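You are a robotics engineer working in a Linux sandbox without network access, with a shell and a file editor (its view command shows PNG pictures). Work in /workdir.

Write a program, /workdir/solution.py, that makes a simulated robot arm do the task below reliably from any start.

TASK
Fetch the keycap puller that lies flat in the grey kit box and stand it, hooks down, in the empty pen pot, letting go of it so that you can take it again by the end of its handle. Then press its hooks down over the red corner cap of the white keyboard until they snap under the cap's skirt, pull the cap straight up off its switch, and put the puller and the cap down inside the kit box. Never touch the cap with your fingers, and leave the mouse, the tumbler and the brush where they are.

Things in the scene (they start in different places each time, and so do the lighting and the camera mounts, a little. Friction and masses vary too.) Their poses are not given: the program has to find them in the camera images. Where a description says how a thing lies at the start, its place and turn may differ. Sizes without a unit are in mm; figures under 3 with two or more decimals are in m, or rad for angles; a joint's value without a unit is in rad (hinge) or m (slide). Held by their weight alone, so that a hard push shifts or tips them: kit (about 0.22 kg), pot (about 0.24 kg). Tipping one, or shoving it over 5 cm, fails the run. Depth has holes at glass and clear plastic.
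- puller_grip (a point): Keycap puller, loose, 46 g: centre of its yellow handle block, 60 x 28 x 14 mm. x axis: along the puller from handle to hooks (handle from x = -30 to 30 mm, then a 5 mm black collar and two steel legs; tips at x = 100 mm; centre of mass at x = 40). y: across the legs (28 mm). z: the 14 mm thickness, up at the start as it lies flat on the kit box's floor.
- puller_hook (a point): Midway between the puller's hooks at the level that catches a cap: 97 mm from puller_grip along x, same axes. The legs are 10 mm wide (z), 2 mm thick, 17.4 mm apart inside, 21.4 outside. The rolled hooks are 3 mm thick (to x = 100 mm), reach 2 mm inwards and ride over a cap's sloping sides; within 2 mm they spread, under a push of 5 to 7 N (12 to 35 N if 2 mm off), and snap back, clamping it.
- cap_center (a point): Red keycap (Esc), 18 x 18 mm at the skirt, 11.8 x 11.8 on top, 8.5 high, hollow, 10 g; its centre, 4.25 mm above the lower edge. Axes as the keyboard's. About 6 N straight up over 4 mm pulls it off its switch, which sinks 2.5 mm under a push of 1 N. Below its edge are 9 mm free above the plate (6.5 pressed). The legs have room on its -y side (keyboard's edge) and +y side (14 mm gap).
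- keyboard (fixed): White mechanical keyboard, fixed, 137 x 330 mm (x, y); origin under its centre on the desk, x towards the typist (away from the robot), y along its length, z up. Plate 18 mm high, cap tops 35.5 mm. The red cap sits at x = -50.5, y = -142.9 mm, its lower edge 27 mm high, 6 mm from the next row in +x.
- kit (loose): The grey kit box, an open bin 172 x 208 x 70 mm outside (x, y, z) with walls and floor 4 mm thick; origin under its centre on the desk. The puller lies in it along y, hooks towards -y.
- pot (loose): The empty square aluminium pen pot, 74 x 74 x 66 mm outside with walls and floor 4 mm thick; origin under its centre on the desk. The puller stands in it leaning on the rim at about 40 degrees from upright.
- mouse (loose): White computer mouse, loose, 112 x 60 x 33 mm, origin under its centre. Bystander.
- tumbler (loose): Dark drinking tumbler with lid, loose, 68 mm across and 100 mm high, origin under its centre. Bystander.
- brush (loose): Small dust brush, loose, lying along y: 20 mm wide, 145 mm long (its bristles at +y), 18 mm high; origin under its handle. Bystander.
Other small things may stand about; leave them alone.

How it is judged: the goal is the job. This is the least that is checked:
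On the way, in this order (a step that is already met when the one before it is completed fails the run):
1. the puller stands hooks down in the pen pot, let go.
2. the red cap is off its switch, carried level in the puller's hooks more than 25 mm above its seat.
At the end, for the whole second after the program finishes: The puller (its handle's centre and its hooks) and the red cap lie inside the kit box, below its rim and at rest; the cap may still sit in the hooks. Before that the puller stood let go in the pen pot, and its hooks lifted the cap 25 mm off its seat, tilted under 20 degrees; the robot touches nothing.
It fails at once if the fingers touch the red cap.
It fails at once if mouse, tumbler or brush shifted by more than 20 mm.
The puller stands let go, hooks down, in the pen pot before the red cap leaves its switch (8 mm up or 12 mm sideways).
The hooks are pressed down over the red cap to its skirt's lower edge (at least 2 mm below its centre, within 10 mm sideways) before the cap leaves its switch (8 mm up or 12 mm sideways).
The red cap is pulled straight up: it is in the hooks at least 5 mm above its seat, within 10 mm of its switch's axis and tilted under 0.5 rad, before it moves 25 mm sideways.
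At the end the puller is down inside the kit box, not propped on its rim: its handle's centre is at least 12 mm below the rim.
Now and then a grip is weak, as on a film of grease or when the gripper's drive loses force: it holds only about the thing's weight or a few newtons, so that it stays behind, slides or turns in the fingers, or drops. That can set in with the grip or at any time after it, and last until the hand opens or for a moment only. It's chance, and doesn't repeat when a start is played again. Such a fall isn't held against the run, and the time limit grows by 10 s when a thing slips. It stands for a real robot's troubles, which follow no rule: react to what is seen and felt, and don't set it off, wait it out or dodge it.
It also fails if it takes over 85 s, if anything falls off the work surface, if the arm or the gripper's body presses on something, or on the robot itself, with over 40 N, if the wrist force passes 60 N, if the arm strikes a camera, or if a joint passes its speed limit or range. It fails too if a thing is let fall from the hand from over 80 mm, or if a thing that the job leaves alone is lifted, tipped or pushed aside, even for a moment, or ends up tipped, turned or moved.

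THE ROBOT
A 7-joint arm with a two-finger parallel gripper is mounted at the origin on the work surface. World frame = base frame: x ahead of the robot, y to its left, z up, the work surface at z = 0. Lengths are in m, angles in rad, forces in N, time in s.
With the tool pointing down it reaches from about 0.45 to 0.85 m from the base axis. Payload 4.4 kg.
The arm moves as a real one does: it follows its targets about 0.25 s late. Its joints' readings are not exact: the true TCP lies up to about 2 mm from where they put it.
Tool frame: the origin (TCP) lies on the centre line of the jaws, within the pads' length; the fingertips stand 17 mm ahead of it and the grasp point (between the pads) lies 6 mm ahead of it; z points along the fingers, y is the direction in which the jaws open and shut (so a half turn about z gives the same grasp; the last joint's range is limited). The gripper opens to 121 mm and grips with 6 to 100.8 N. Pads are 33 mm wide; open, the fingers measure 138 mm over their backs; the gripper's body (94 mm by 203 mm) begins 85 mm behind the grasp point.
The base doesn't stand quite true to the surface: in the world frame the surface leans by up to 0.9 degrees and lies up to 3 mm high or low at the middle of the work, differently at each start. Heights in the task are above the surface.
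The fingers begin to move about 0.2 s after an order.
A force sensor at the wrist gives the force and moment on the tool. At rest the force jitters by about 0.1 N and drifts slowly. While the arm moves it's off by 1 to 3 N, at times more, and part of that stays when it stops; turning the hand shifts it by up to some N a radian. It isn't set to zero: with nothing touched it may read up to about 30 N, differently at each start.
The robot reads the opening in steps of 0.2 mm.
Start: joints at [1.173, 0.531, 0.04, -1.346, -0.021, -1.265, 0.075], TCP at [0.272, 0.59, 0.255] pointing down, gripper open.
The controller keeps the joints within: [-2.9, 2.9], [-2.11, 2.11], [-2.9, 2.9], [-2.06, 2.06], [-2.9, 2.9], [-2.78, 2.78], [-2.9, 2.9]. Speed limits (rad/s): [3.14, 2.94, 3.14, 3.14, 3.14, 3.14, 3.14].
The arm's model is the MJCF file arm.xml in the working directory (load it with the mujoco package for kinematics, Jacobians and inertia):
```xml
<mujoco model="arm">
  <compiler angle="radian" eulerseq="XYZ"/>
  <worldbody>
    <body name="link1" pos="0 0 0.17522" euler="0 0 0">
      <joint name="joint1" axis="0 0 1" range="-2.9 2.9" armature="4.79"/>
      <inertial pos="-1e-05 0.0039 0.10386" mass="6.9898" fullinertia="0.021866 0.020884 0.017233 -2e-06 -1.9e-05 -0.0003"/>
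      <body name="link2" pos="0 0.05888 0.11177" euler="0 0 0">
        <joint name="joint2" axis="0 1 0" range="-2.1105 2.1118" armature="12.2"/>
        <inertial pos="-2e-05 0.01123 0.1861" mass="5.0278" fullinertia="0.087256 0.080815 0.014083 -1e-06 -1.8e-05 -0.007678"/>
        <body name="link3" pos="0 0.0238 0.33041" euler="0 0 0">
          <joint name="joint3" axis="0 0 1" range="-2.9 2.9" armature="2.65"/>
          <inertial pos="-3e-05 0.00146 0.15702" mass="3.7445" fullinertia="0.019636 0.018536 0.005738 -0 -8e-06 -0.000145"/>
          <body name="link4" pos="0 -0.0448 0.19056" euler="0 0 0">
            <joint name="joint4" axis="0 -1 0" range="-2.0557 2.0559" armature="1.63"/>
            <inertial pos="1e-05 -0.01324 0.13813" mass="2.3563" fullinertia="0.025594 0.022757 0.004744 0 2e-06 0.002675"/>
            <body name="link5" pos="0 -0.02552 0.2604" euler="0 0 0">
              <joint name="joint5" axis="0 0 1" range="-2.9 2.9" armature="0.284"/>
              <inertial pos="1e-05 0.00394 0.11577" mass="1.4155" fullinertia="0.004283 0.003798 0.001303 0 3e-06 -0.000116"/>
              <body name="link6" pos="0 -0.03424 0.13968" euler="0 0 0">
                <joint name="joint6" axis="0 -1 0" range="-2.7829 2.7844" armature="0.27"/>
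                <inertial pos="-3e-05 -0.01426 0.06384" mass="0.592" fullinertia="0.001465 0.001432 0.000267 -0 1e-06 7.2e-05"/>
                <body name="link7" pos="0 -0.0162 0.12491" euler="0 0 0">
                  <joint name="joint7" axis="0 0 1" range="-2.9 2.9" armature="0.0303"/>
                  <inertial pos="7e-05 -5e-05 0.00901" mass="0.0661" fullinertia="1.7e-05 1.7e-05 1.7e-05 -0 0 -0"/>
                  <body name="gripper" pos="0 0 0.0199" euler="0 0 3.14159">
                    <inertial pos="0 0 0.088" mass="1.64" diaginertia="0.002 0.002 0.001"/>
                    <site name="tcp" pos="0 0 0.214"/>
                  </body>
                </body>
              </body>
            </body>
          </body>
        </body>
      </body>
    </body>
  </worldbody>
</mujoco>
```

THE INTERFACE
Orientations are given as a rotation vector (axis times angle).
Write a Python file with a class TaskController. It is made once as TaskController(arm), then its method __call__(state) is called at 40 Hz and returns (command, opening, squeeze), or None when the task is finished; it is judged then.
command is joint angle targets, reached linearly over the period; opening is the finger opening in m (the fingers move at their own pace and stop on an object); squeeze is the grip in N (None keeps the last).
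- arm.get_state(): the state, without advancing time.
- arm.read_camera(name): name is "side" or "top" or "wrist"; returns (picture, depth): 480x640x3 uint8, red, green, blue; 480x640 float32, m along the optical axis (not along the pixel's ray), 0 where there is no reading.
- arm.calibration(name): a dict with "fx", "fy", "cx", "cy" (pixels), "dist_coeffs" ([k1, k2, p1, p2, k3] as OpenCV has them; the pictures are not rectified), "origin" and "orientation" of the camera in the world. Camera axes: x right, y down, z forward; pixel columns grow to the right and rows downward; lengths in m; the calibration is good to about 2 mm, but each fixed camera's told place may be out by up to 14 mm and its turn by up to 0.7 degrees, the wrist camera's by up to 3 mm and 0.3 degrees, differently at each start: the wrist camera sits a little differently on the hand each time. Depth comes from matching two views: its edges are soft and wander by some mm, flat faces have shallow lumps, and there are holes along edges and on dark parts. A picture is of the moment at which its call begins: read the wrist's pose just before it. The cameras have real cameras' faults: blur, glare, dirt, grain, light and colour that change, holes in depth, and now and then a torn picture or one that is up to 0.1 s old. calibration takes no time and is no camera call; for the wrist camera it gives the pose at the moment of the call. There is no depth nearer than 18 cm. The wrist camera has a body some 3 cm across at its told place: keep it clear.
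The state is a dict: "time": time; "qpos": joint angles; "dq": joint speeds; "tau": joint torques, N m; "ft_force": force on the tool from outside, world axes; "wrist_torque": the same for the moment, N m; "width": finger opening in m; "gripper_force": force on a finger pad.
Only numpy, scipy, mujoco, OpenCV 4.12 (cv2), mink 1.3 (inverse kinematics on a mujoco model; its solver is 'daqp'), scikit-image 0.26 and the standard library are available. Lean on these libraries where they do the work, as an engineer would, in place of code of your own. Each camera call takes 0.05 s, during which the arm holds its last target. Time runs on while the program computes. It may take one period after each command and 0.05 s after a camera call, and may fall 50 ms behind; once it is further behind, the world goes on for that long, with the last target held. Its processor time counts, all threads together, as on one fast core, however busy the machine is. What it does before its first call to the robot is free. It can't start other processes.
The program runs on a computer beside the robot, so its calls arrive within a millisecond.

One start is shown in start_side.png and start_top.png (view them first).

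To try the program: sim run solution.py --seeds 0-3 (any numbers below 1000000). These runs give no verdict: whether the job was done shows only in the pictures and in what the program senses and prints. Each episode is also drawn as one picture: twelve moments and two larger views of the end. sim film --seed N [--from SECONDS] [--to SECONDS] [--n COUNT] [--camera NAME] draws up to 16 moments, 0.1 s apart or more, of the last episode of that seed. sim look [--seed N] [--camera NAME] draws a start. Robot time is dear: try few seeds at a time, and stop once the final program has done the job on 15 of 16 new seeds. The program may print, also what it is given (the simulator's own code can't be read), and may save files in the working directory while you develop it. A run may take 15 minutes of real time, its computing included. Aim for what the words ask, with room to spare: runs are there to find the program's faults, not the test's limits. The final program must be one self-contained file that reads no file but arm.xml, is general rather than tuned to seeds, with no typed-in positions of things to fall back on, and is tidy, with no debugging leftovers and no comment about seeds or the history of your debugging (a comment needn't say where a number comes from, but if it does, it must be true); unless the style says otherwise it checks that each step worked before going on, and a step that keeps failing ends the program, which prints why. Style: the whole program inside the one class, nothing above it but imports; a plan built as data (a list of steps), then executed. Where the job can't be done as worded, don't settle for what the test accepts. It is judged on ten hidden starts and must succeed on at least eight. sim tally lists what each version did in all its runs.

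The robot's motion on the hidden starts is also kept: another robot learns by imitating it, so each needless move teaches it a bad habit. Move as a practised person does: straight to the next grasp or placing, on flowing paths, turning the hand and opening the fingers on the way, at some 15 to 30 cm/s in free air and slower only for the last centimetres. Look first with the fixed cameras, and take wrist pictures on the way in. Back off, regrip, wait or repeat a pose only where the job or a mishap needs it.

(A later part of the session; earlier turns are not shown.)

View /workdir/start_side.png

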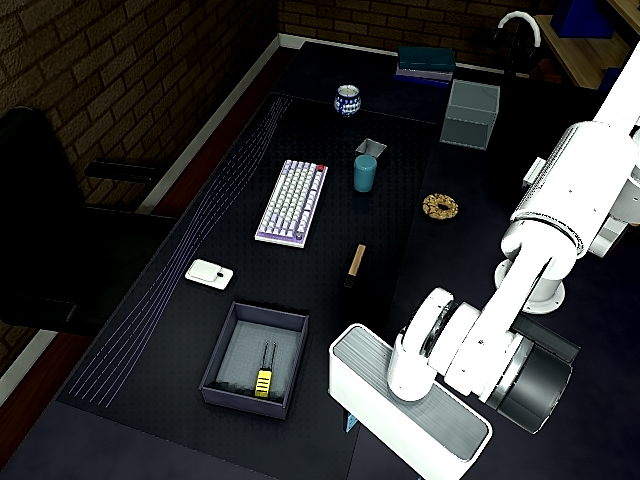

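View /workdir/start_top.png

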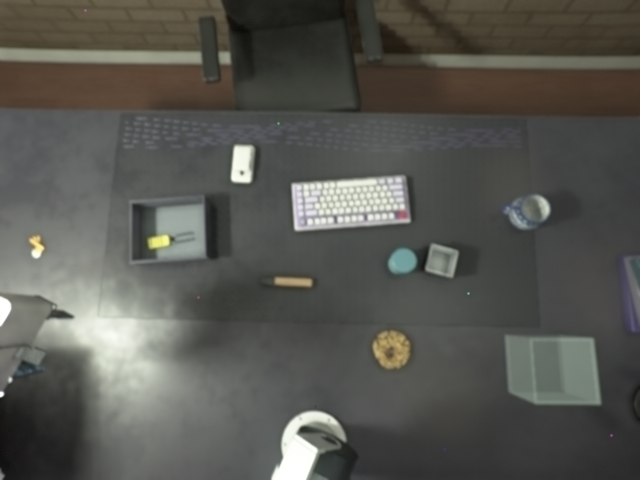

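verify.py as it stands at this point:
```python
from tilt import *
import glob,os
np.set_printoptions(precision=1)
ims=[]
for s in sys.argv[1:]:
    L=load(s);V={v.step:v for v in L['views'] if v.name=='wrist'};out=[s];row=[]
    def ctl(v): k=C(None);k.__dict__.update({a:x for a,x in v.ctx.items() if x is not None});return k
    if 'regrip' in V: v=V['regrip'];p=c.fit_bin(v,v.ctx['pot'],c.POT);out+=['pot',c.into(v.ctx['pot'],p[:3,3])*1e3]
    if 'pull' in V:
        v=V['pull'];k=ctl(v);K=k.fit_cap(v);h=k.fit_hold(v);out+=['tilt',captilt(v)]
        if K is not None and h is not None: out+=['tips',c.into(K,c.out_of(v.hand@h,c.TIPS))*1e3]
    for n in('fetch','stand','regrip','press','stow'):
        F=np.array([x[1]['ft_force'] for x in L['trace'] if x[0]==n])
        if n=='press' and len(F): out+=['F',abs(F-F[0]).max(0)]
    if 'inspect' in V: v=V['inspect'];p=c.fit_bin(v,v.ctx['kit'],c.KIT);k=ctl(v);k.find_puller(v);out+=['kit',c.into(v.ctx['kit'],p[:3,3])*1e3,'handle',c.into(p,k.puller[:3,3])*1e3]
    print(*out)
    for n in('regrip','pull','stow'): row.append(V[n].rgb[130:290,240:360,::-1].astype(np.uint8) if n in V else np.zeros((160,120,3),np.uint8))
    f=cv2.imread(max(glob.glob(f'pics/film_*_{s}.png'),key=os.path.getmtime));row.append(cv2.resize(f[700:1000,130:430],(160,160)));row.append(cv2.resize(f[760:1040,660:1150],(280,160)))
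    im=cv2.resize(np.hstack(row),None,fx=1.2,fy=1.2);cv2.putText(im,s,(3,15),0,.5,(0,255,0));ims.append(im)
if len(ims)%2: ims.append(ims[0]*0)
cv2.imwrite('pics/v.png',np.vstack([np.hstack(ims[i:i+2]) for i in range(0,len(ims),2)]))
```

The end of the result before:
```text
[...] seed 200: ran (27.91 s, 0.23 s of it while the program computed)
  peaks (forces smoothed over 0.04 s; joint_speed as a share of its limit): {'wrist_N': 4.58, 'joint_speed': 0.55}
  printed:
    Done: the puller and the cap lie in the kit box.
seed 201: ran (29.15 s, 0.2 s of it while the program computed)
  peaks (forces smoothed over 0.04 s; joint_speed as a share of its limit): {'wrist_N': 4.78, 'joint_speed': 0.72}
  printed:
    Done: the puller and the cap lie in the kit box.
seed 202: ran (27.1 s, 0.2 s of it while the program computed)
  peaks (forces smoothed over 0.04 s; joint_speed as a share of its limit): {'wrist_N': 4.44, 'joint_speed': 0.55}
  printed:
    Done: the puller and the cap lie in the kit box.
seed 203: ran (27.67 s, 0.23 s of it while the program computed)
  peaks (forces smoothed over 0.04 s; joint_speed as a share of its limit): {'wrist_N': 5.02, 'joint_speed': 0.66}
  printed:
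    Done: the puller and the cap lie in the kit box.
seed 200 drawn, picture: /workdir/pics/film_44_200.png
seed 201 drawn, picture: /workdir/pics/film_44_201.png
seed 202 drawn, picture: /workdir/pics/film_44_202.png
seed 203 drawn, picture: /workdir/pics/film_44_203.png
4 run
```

```bash
cd /workdir && cat > ends.py <<'E'
import cv2,glob,sys,numpy as np
ims=[]
for s in sys.argv[1:]:
    f=sorted(glob.glob(f'pics/film_*_{s}.png'))[-1];im=cv2.imread(f)[675:];im=cv2.resize(im,None,fx=.75,fy=.75,interpolation=cv2.INTER_AREA)
    cv2.putText(im,s,(5,50),0,.8,(0,255,0),2);ims.append(im)
cv2.imwrite('pics/ends.png',np.vstack([np.hstack(ims[i:i+2]) for i in range(0,len(ims),2)]))
E
python ends.py 200 201 202 203
```

View /workdir/pics/ends.png

View /workdir/pics/film_44_201.png

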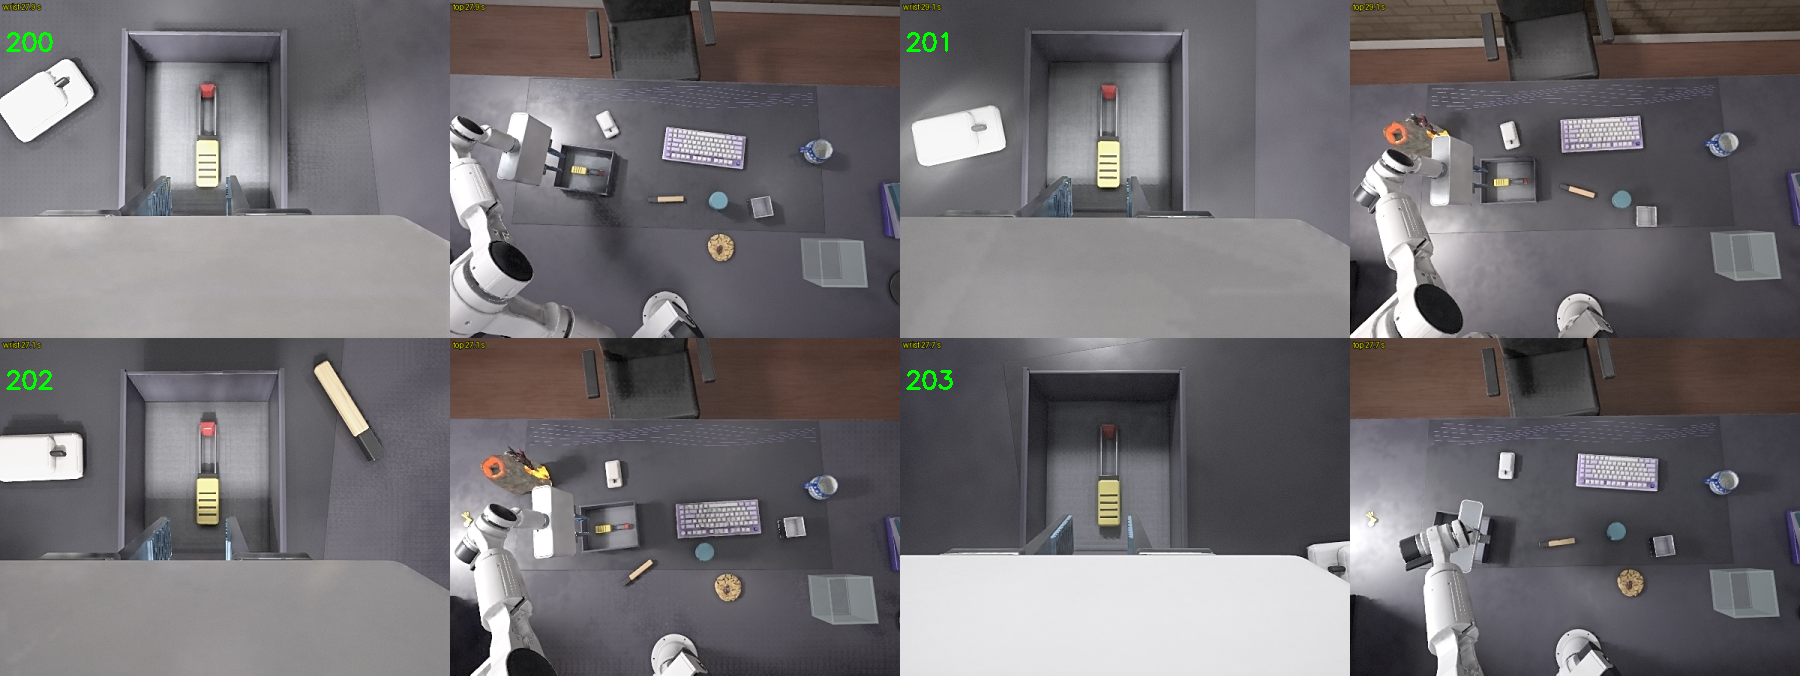

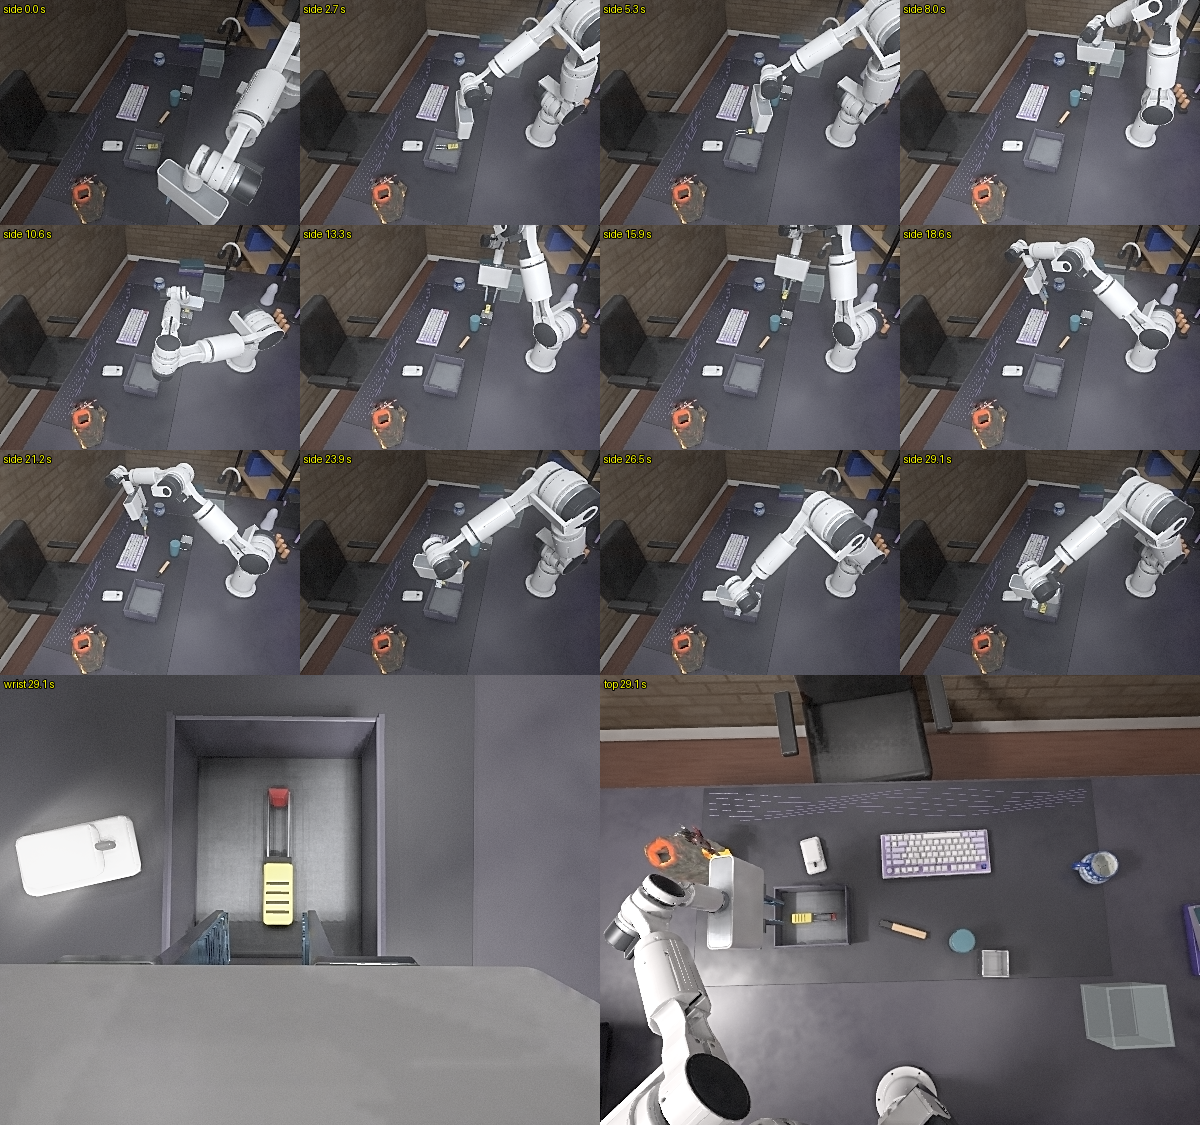

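```bash
cd /workdir && sim run solution.py --seeds 204-209; python ends.py 204 205 206 207 208 209
```

View /workdir/pics/ends.png

```text
seed 204: ran (28.45 s, 0.2 s of it while the program computed)
  peaks (forces smoothed over 0.04 s; joint_speed as a share of its limit): {'wrist_N': 4.6, 'joint_speed': 0.55}
  printed:
    Done: the puller and the cap lie in the kit box.
seed 205: ran (25.9 s, 0.2 s of it while the program computed)
  peaks (forces smoothed over 0.04 s; joint_speed as a share of its limit): {'wrist_N': 4.85, 'joint_speed': 0.64}
  printed:
    Done: the puller and the cap lie in the kit box.
seed 206: ran (27.81 s, 0.28 s of it while the program computed)
  peaks (forces smoothed over 0.04 s; joint_speed as a share of its limit): {'wrist_N': 4.5, 'joint_speed': 0.62}
  printed:
    Done: the puller and the cap lie in the kit box.
seed 207: ran (27.23 s, 0.21 s of it while the program computed)
  peaks (forces smoothed over 0.04 s; joint_speed as a share of its limit): {'wrist_N': 4.74, 'joint_speed': 0.52}
  printed:
    Done: the puller and the cap lie in the kit box.
seed 208: ran (27.02 s, 0.17 s of it while the program computed)
  peaks (forces smoothed over 0.04 s; joint_speed as a share of its limit): {'wrist_N': 4.83, 'joint_speed': 0.66}
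  printed:
    Done: the puller and the cap lie in the kit box.
seed 209: ran (30.98 s, 0.23 s of it while the program computed)
  peaks (forces smoothed over 0.04 s; joint_speed as a share of its limit): {'wrist_N': 4.69, 'joint_speed': 0.45}
  printed:
    13.6 s, 'align': the puller has left the fingers; going on with 'search'.
    14.3 s, 'search': the puller is found in pot; going on with 'regrip'.
    Done: the puller and the cap lie in the kit box.
seed 204 drawn, picture: /workdir/pics/film_50_204.png
seed 205 drawn, picture: /workdir/pics/film_50_205.png
seed 206 drawn, picture: /workdir/pics/film_50_206.png
seed 207 drawn, picture: /workdir/pics/film_50_207.png
seed 208 drawn, picture: /workdir/pics/film_50_208.png
seed 209 drawn, picture: /workdir/pics/film_50_209.png
6 run
```

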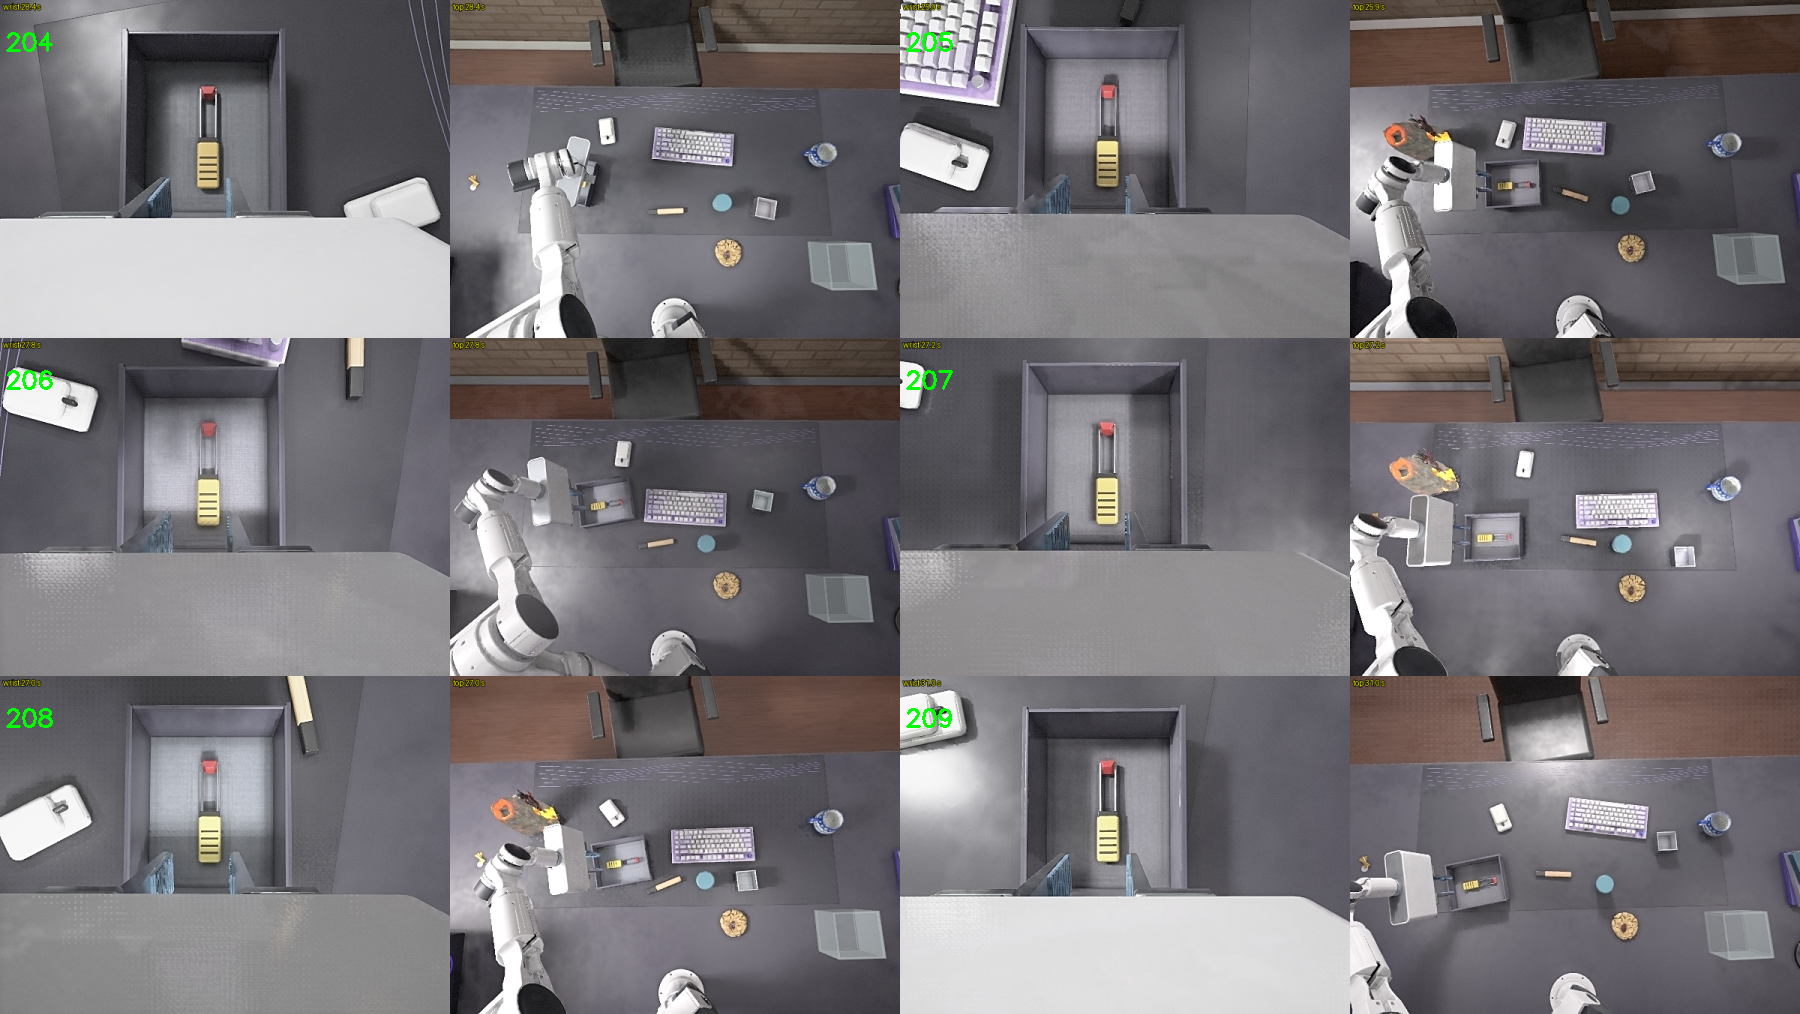

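```bash
cd /workdir && sim run solution.py --seeds 210-215; python ends.py 210 211 212 213 214 215; sim tally | tail -4
```

View /workdir/pics/ends.png

```text
seed 210: ran (27.27 s, 0.22 s of it while the program computed)
  peaks (forces smoothed over 0.04 s; joint_speed as a share of its limit): {'wrist_N': 4.81, 'joint_speed': 0.52}
  printed:
    Done: the puller and the cap lie in the kit box.
seed 211: ran (30.98 s, 0.26 s of it while the program computed)
  peaks (forces smoothed over 0.04 s; joint_speed as a share of its limit): {'wrist_N': 4.93, 'joint_speed': 0.54}
  printed:
    5.3 s, 'stand': the puller has left the fingers; going on with 'search'.
    6.6 s, 'search': the puller is found lying; going on with 'fetch'.
    Done: the puller and the cap lie in the kit box.
seed 212: ran (27.4 s, 0.23 s of it while the program computed)
  peaks (forces smoothed over 0.04 s; joint_speed as a share of its limit): {'wrist_N': 4.6, 'joint_speed': 0.57}
  printed:
    Done: the puller and the cap lie in the kit box.
seed 213: ran (26.66 s, 0.23 s of it while the program computed)
  peaks (forces smoothed over 0.04 s; joint_speed as a share of its limit): {'wrist_N': 4.85, 'joint_speed': 0.6}
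  printed:
    Done: the puller and the cap lie in the kit box.
seed 214: ran (28.02 s, 0.32 s of it while the program computed)
  peaks (forces smoothed over 0.04 s; joint_speed as a share of its limit): {'wrist_N': 4.63, 'joint_speed': 0.61}
  printed:
    Done: the puller and the cap lie in the kit box.
seed 215: ran (27.26 s, 0.16 s of it while the program computed)
  peaks (forces smoothed over 0.04 s; joint_speed as a share of its limit): {'wrist_N': 4.37, 'joint_speed': 0.59}
  printed:
    Done: the puller and the cap lie in the kit box.
seed 210 drawn, picture: /workdir/pics/film_56_210.png
seed 211 drawn, picture: /workdir/pics/film_56_211.png
seed 212 drawn, picture: /workdir/pics/film_56_212.png
seed 213 drawn, picture: /workdir/pics/film_56_213.png
seed 214 drawn, picture: /workdir/pics/film_56_214.png
seed 215 drawn, picture: /workdir/pics/film_56_215.png
6 run
version 12, dev.py: 2 runs, on seeds 2,103; peak wrist force 9 N, highest fall 42 mm, largest shift of a thing to be left alone 0 mm
version 13, dev.py: 3 runs, on seeds 4,9,103; peak wrist force 5 N, highest fall 5 mm, largest shift of a thing to be left alone 0 mm
version 14, dev.py: 2 runs, on seeds 4,103; peak wrist force 5 N, highest fall 6 mm, largest shift of a thing to be left alone 0 mm
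version 15, solution.py as it stands: 16 runs, on seeds 200-215; peak wrist force 5 N, highest fall 7 mm, largest shift of a thing to be left alone 0 mm
```

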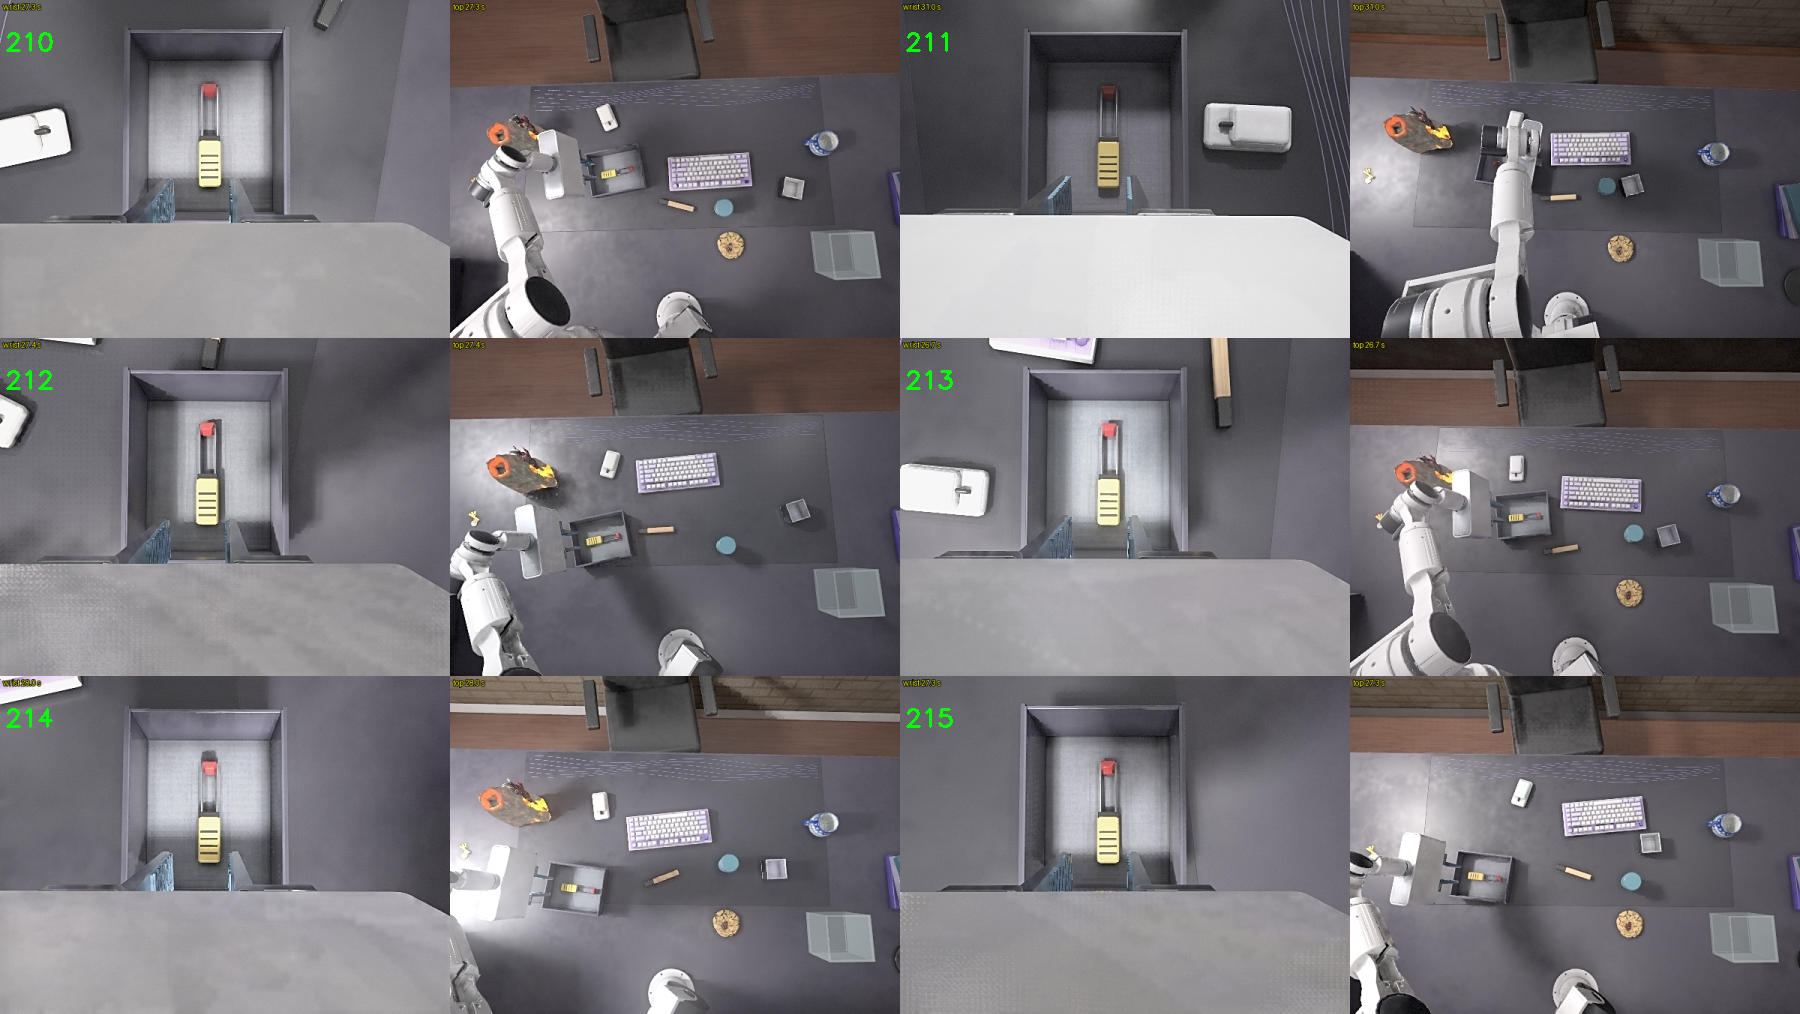

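```bash
cd /workdir && sim film --seed 212 --from 17.5 --to 20.5 --n 4 --camera wrist | tee /tmp/f.txt; cp $(grep -o '/workdir/[^ ]*png' /tmp/f.txt | head -1) pics/lift.png; grep -n -i 'seed\|debug\|pickle\|open(' solution.py; awk 'length>120' solution.py; wc -l solution.py; sim tally | tail -1
```

View /workdir/pics/lift.png

```text
picture: /workdir/pics/part_3_212.png
1036 solution.py
version 15, solution.py as it stands: 16 runs, on seeds 200-215; peak wrist force 5 N, highest fall 7 mm, largest shift of a thing to be left alone 0 mm
```

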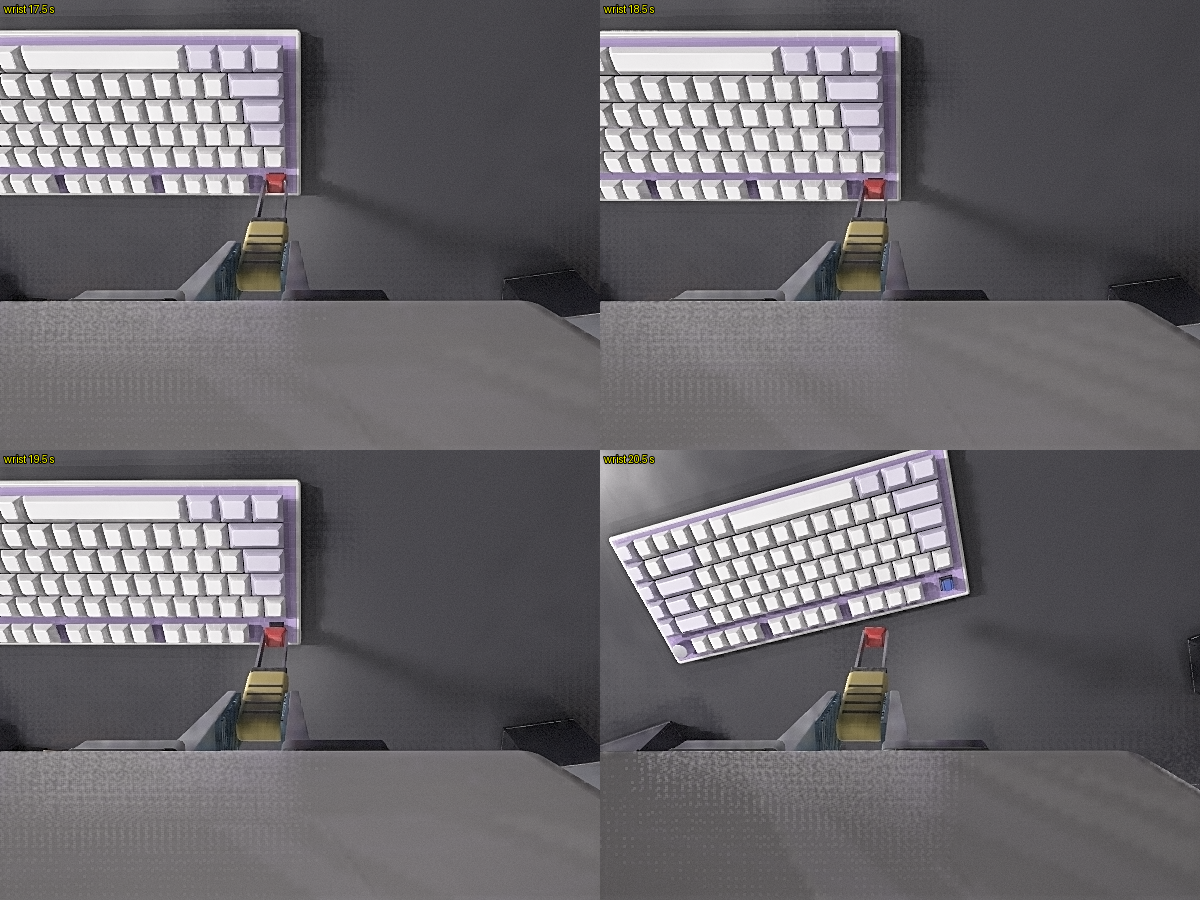

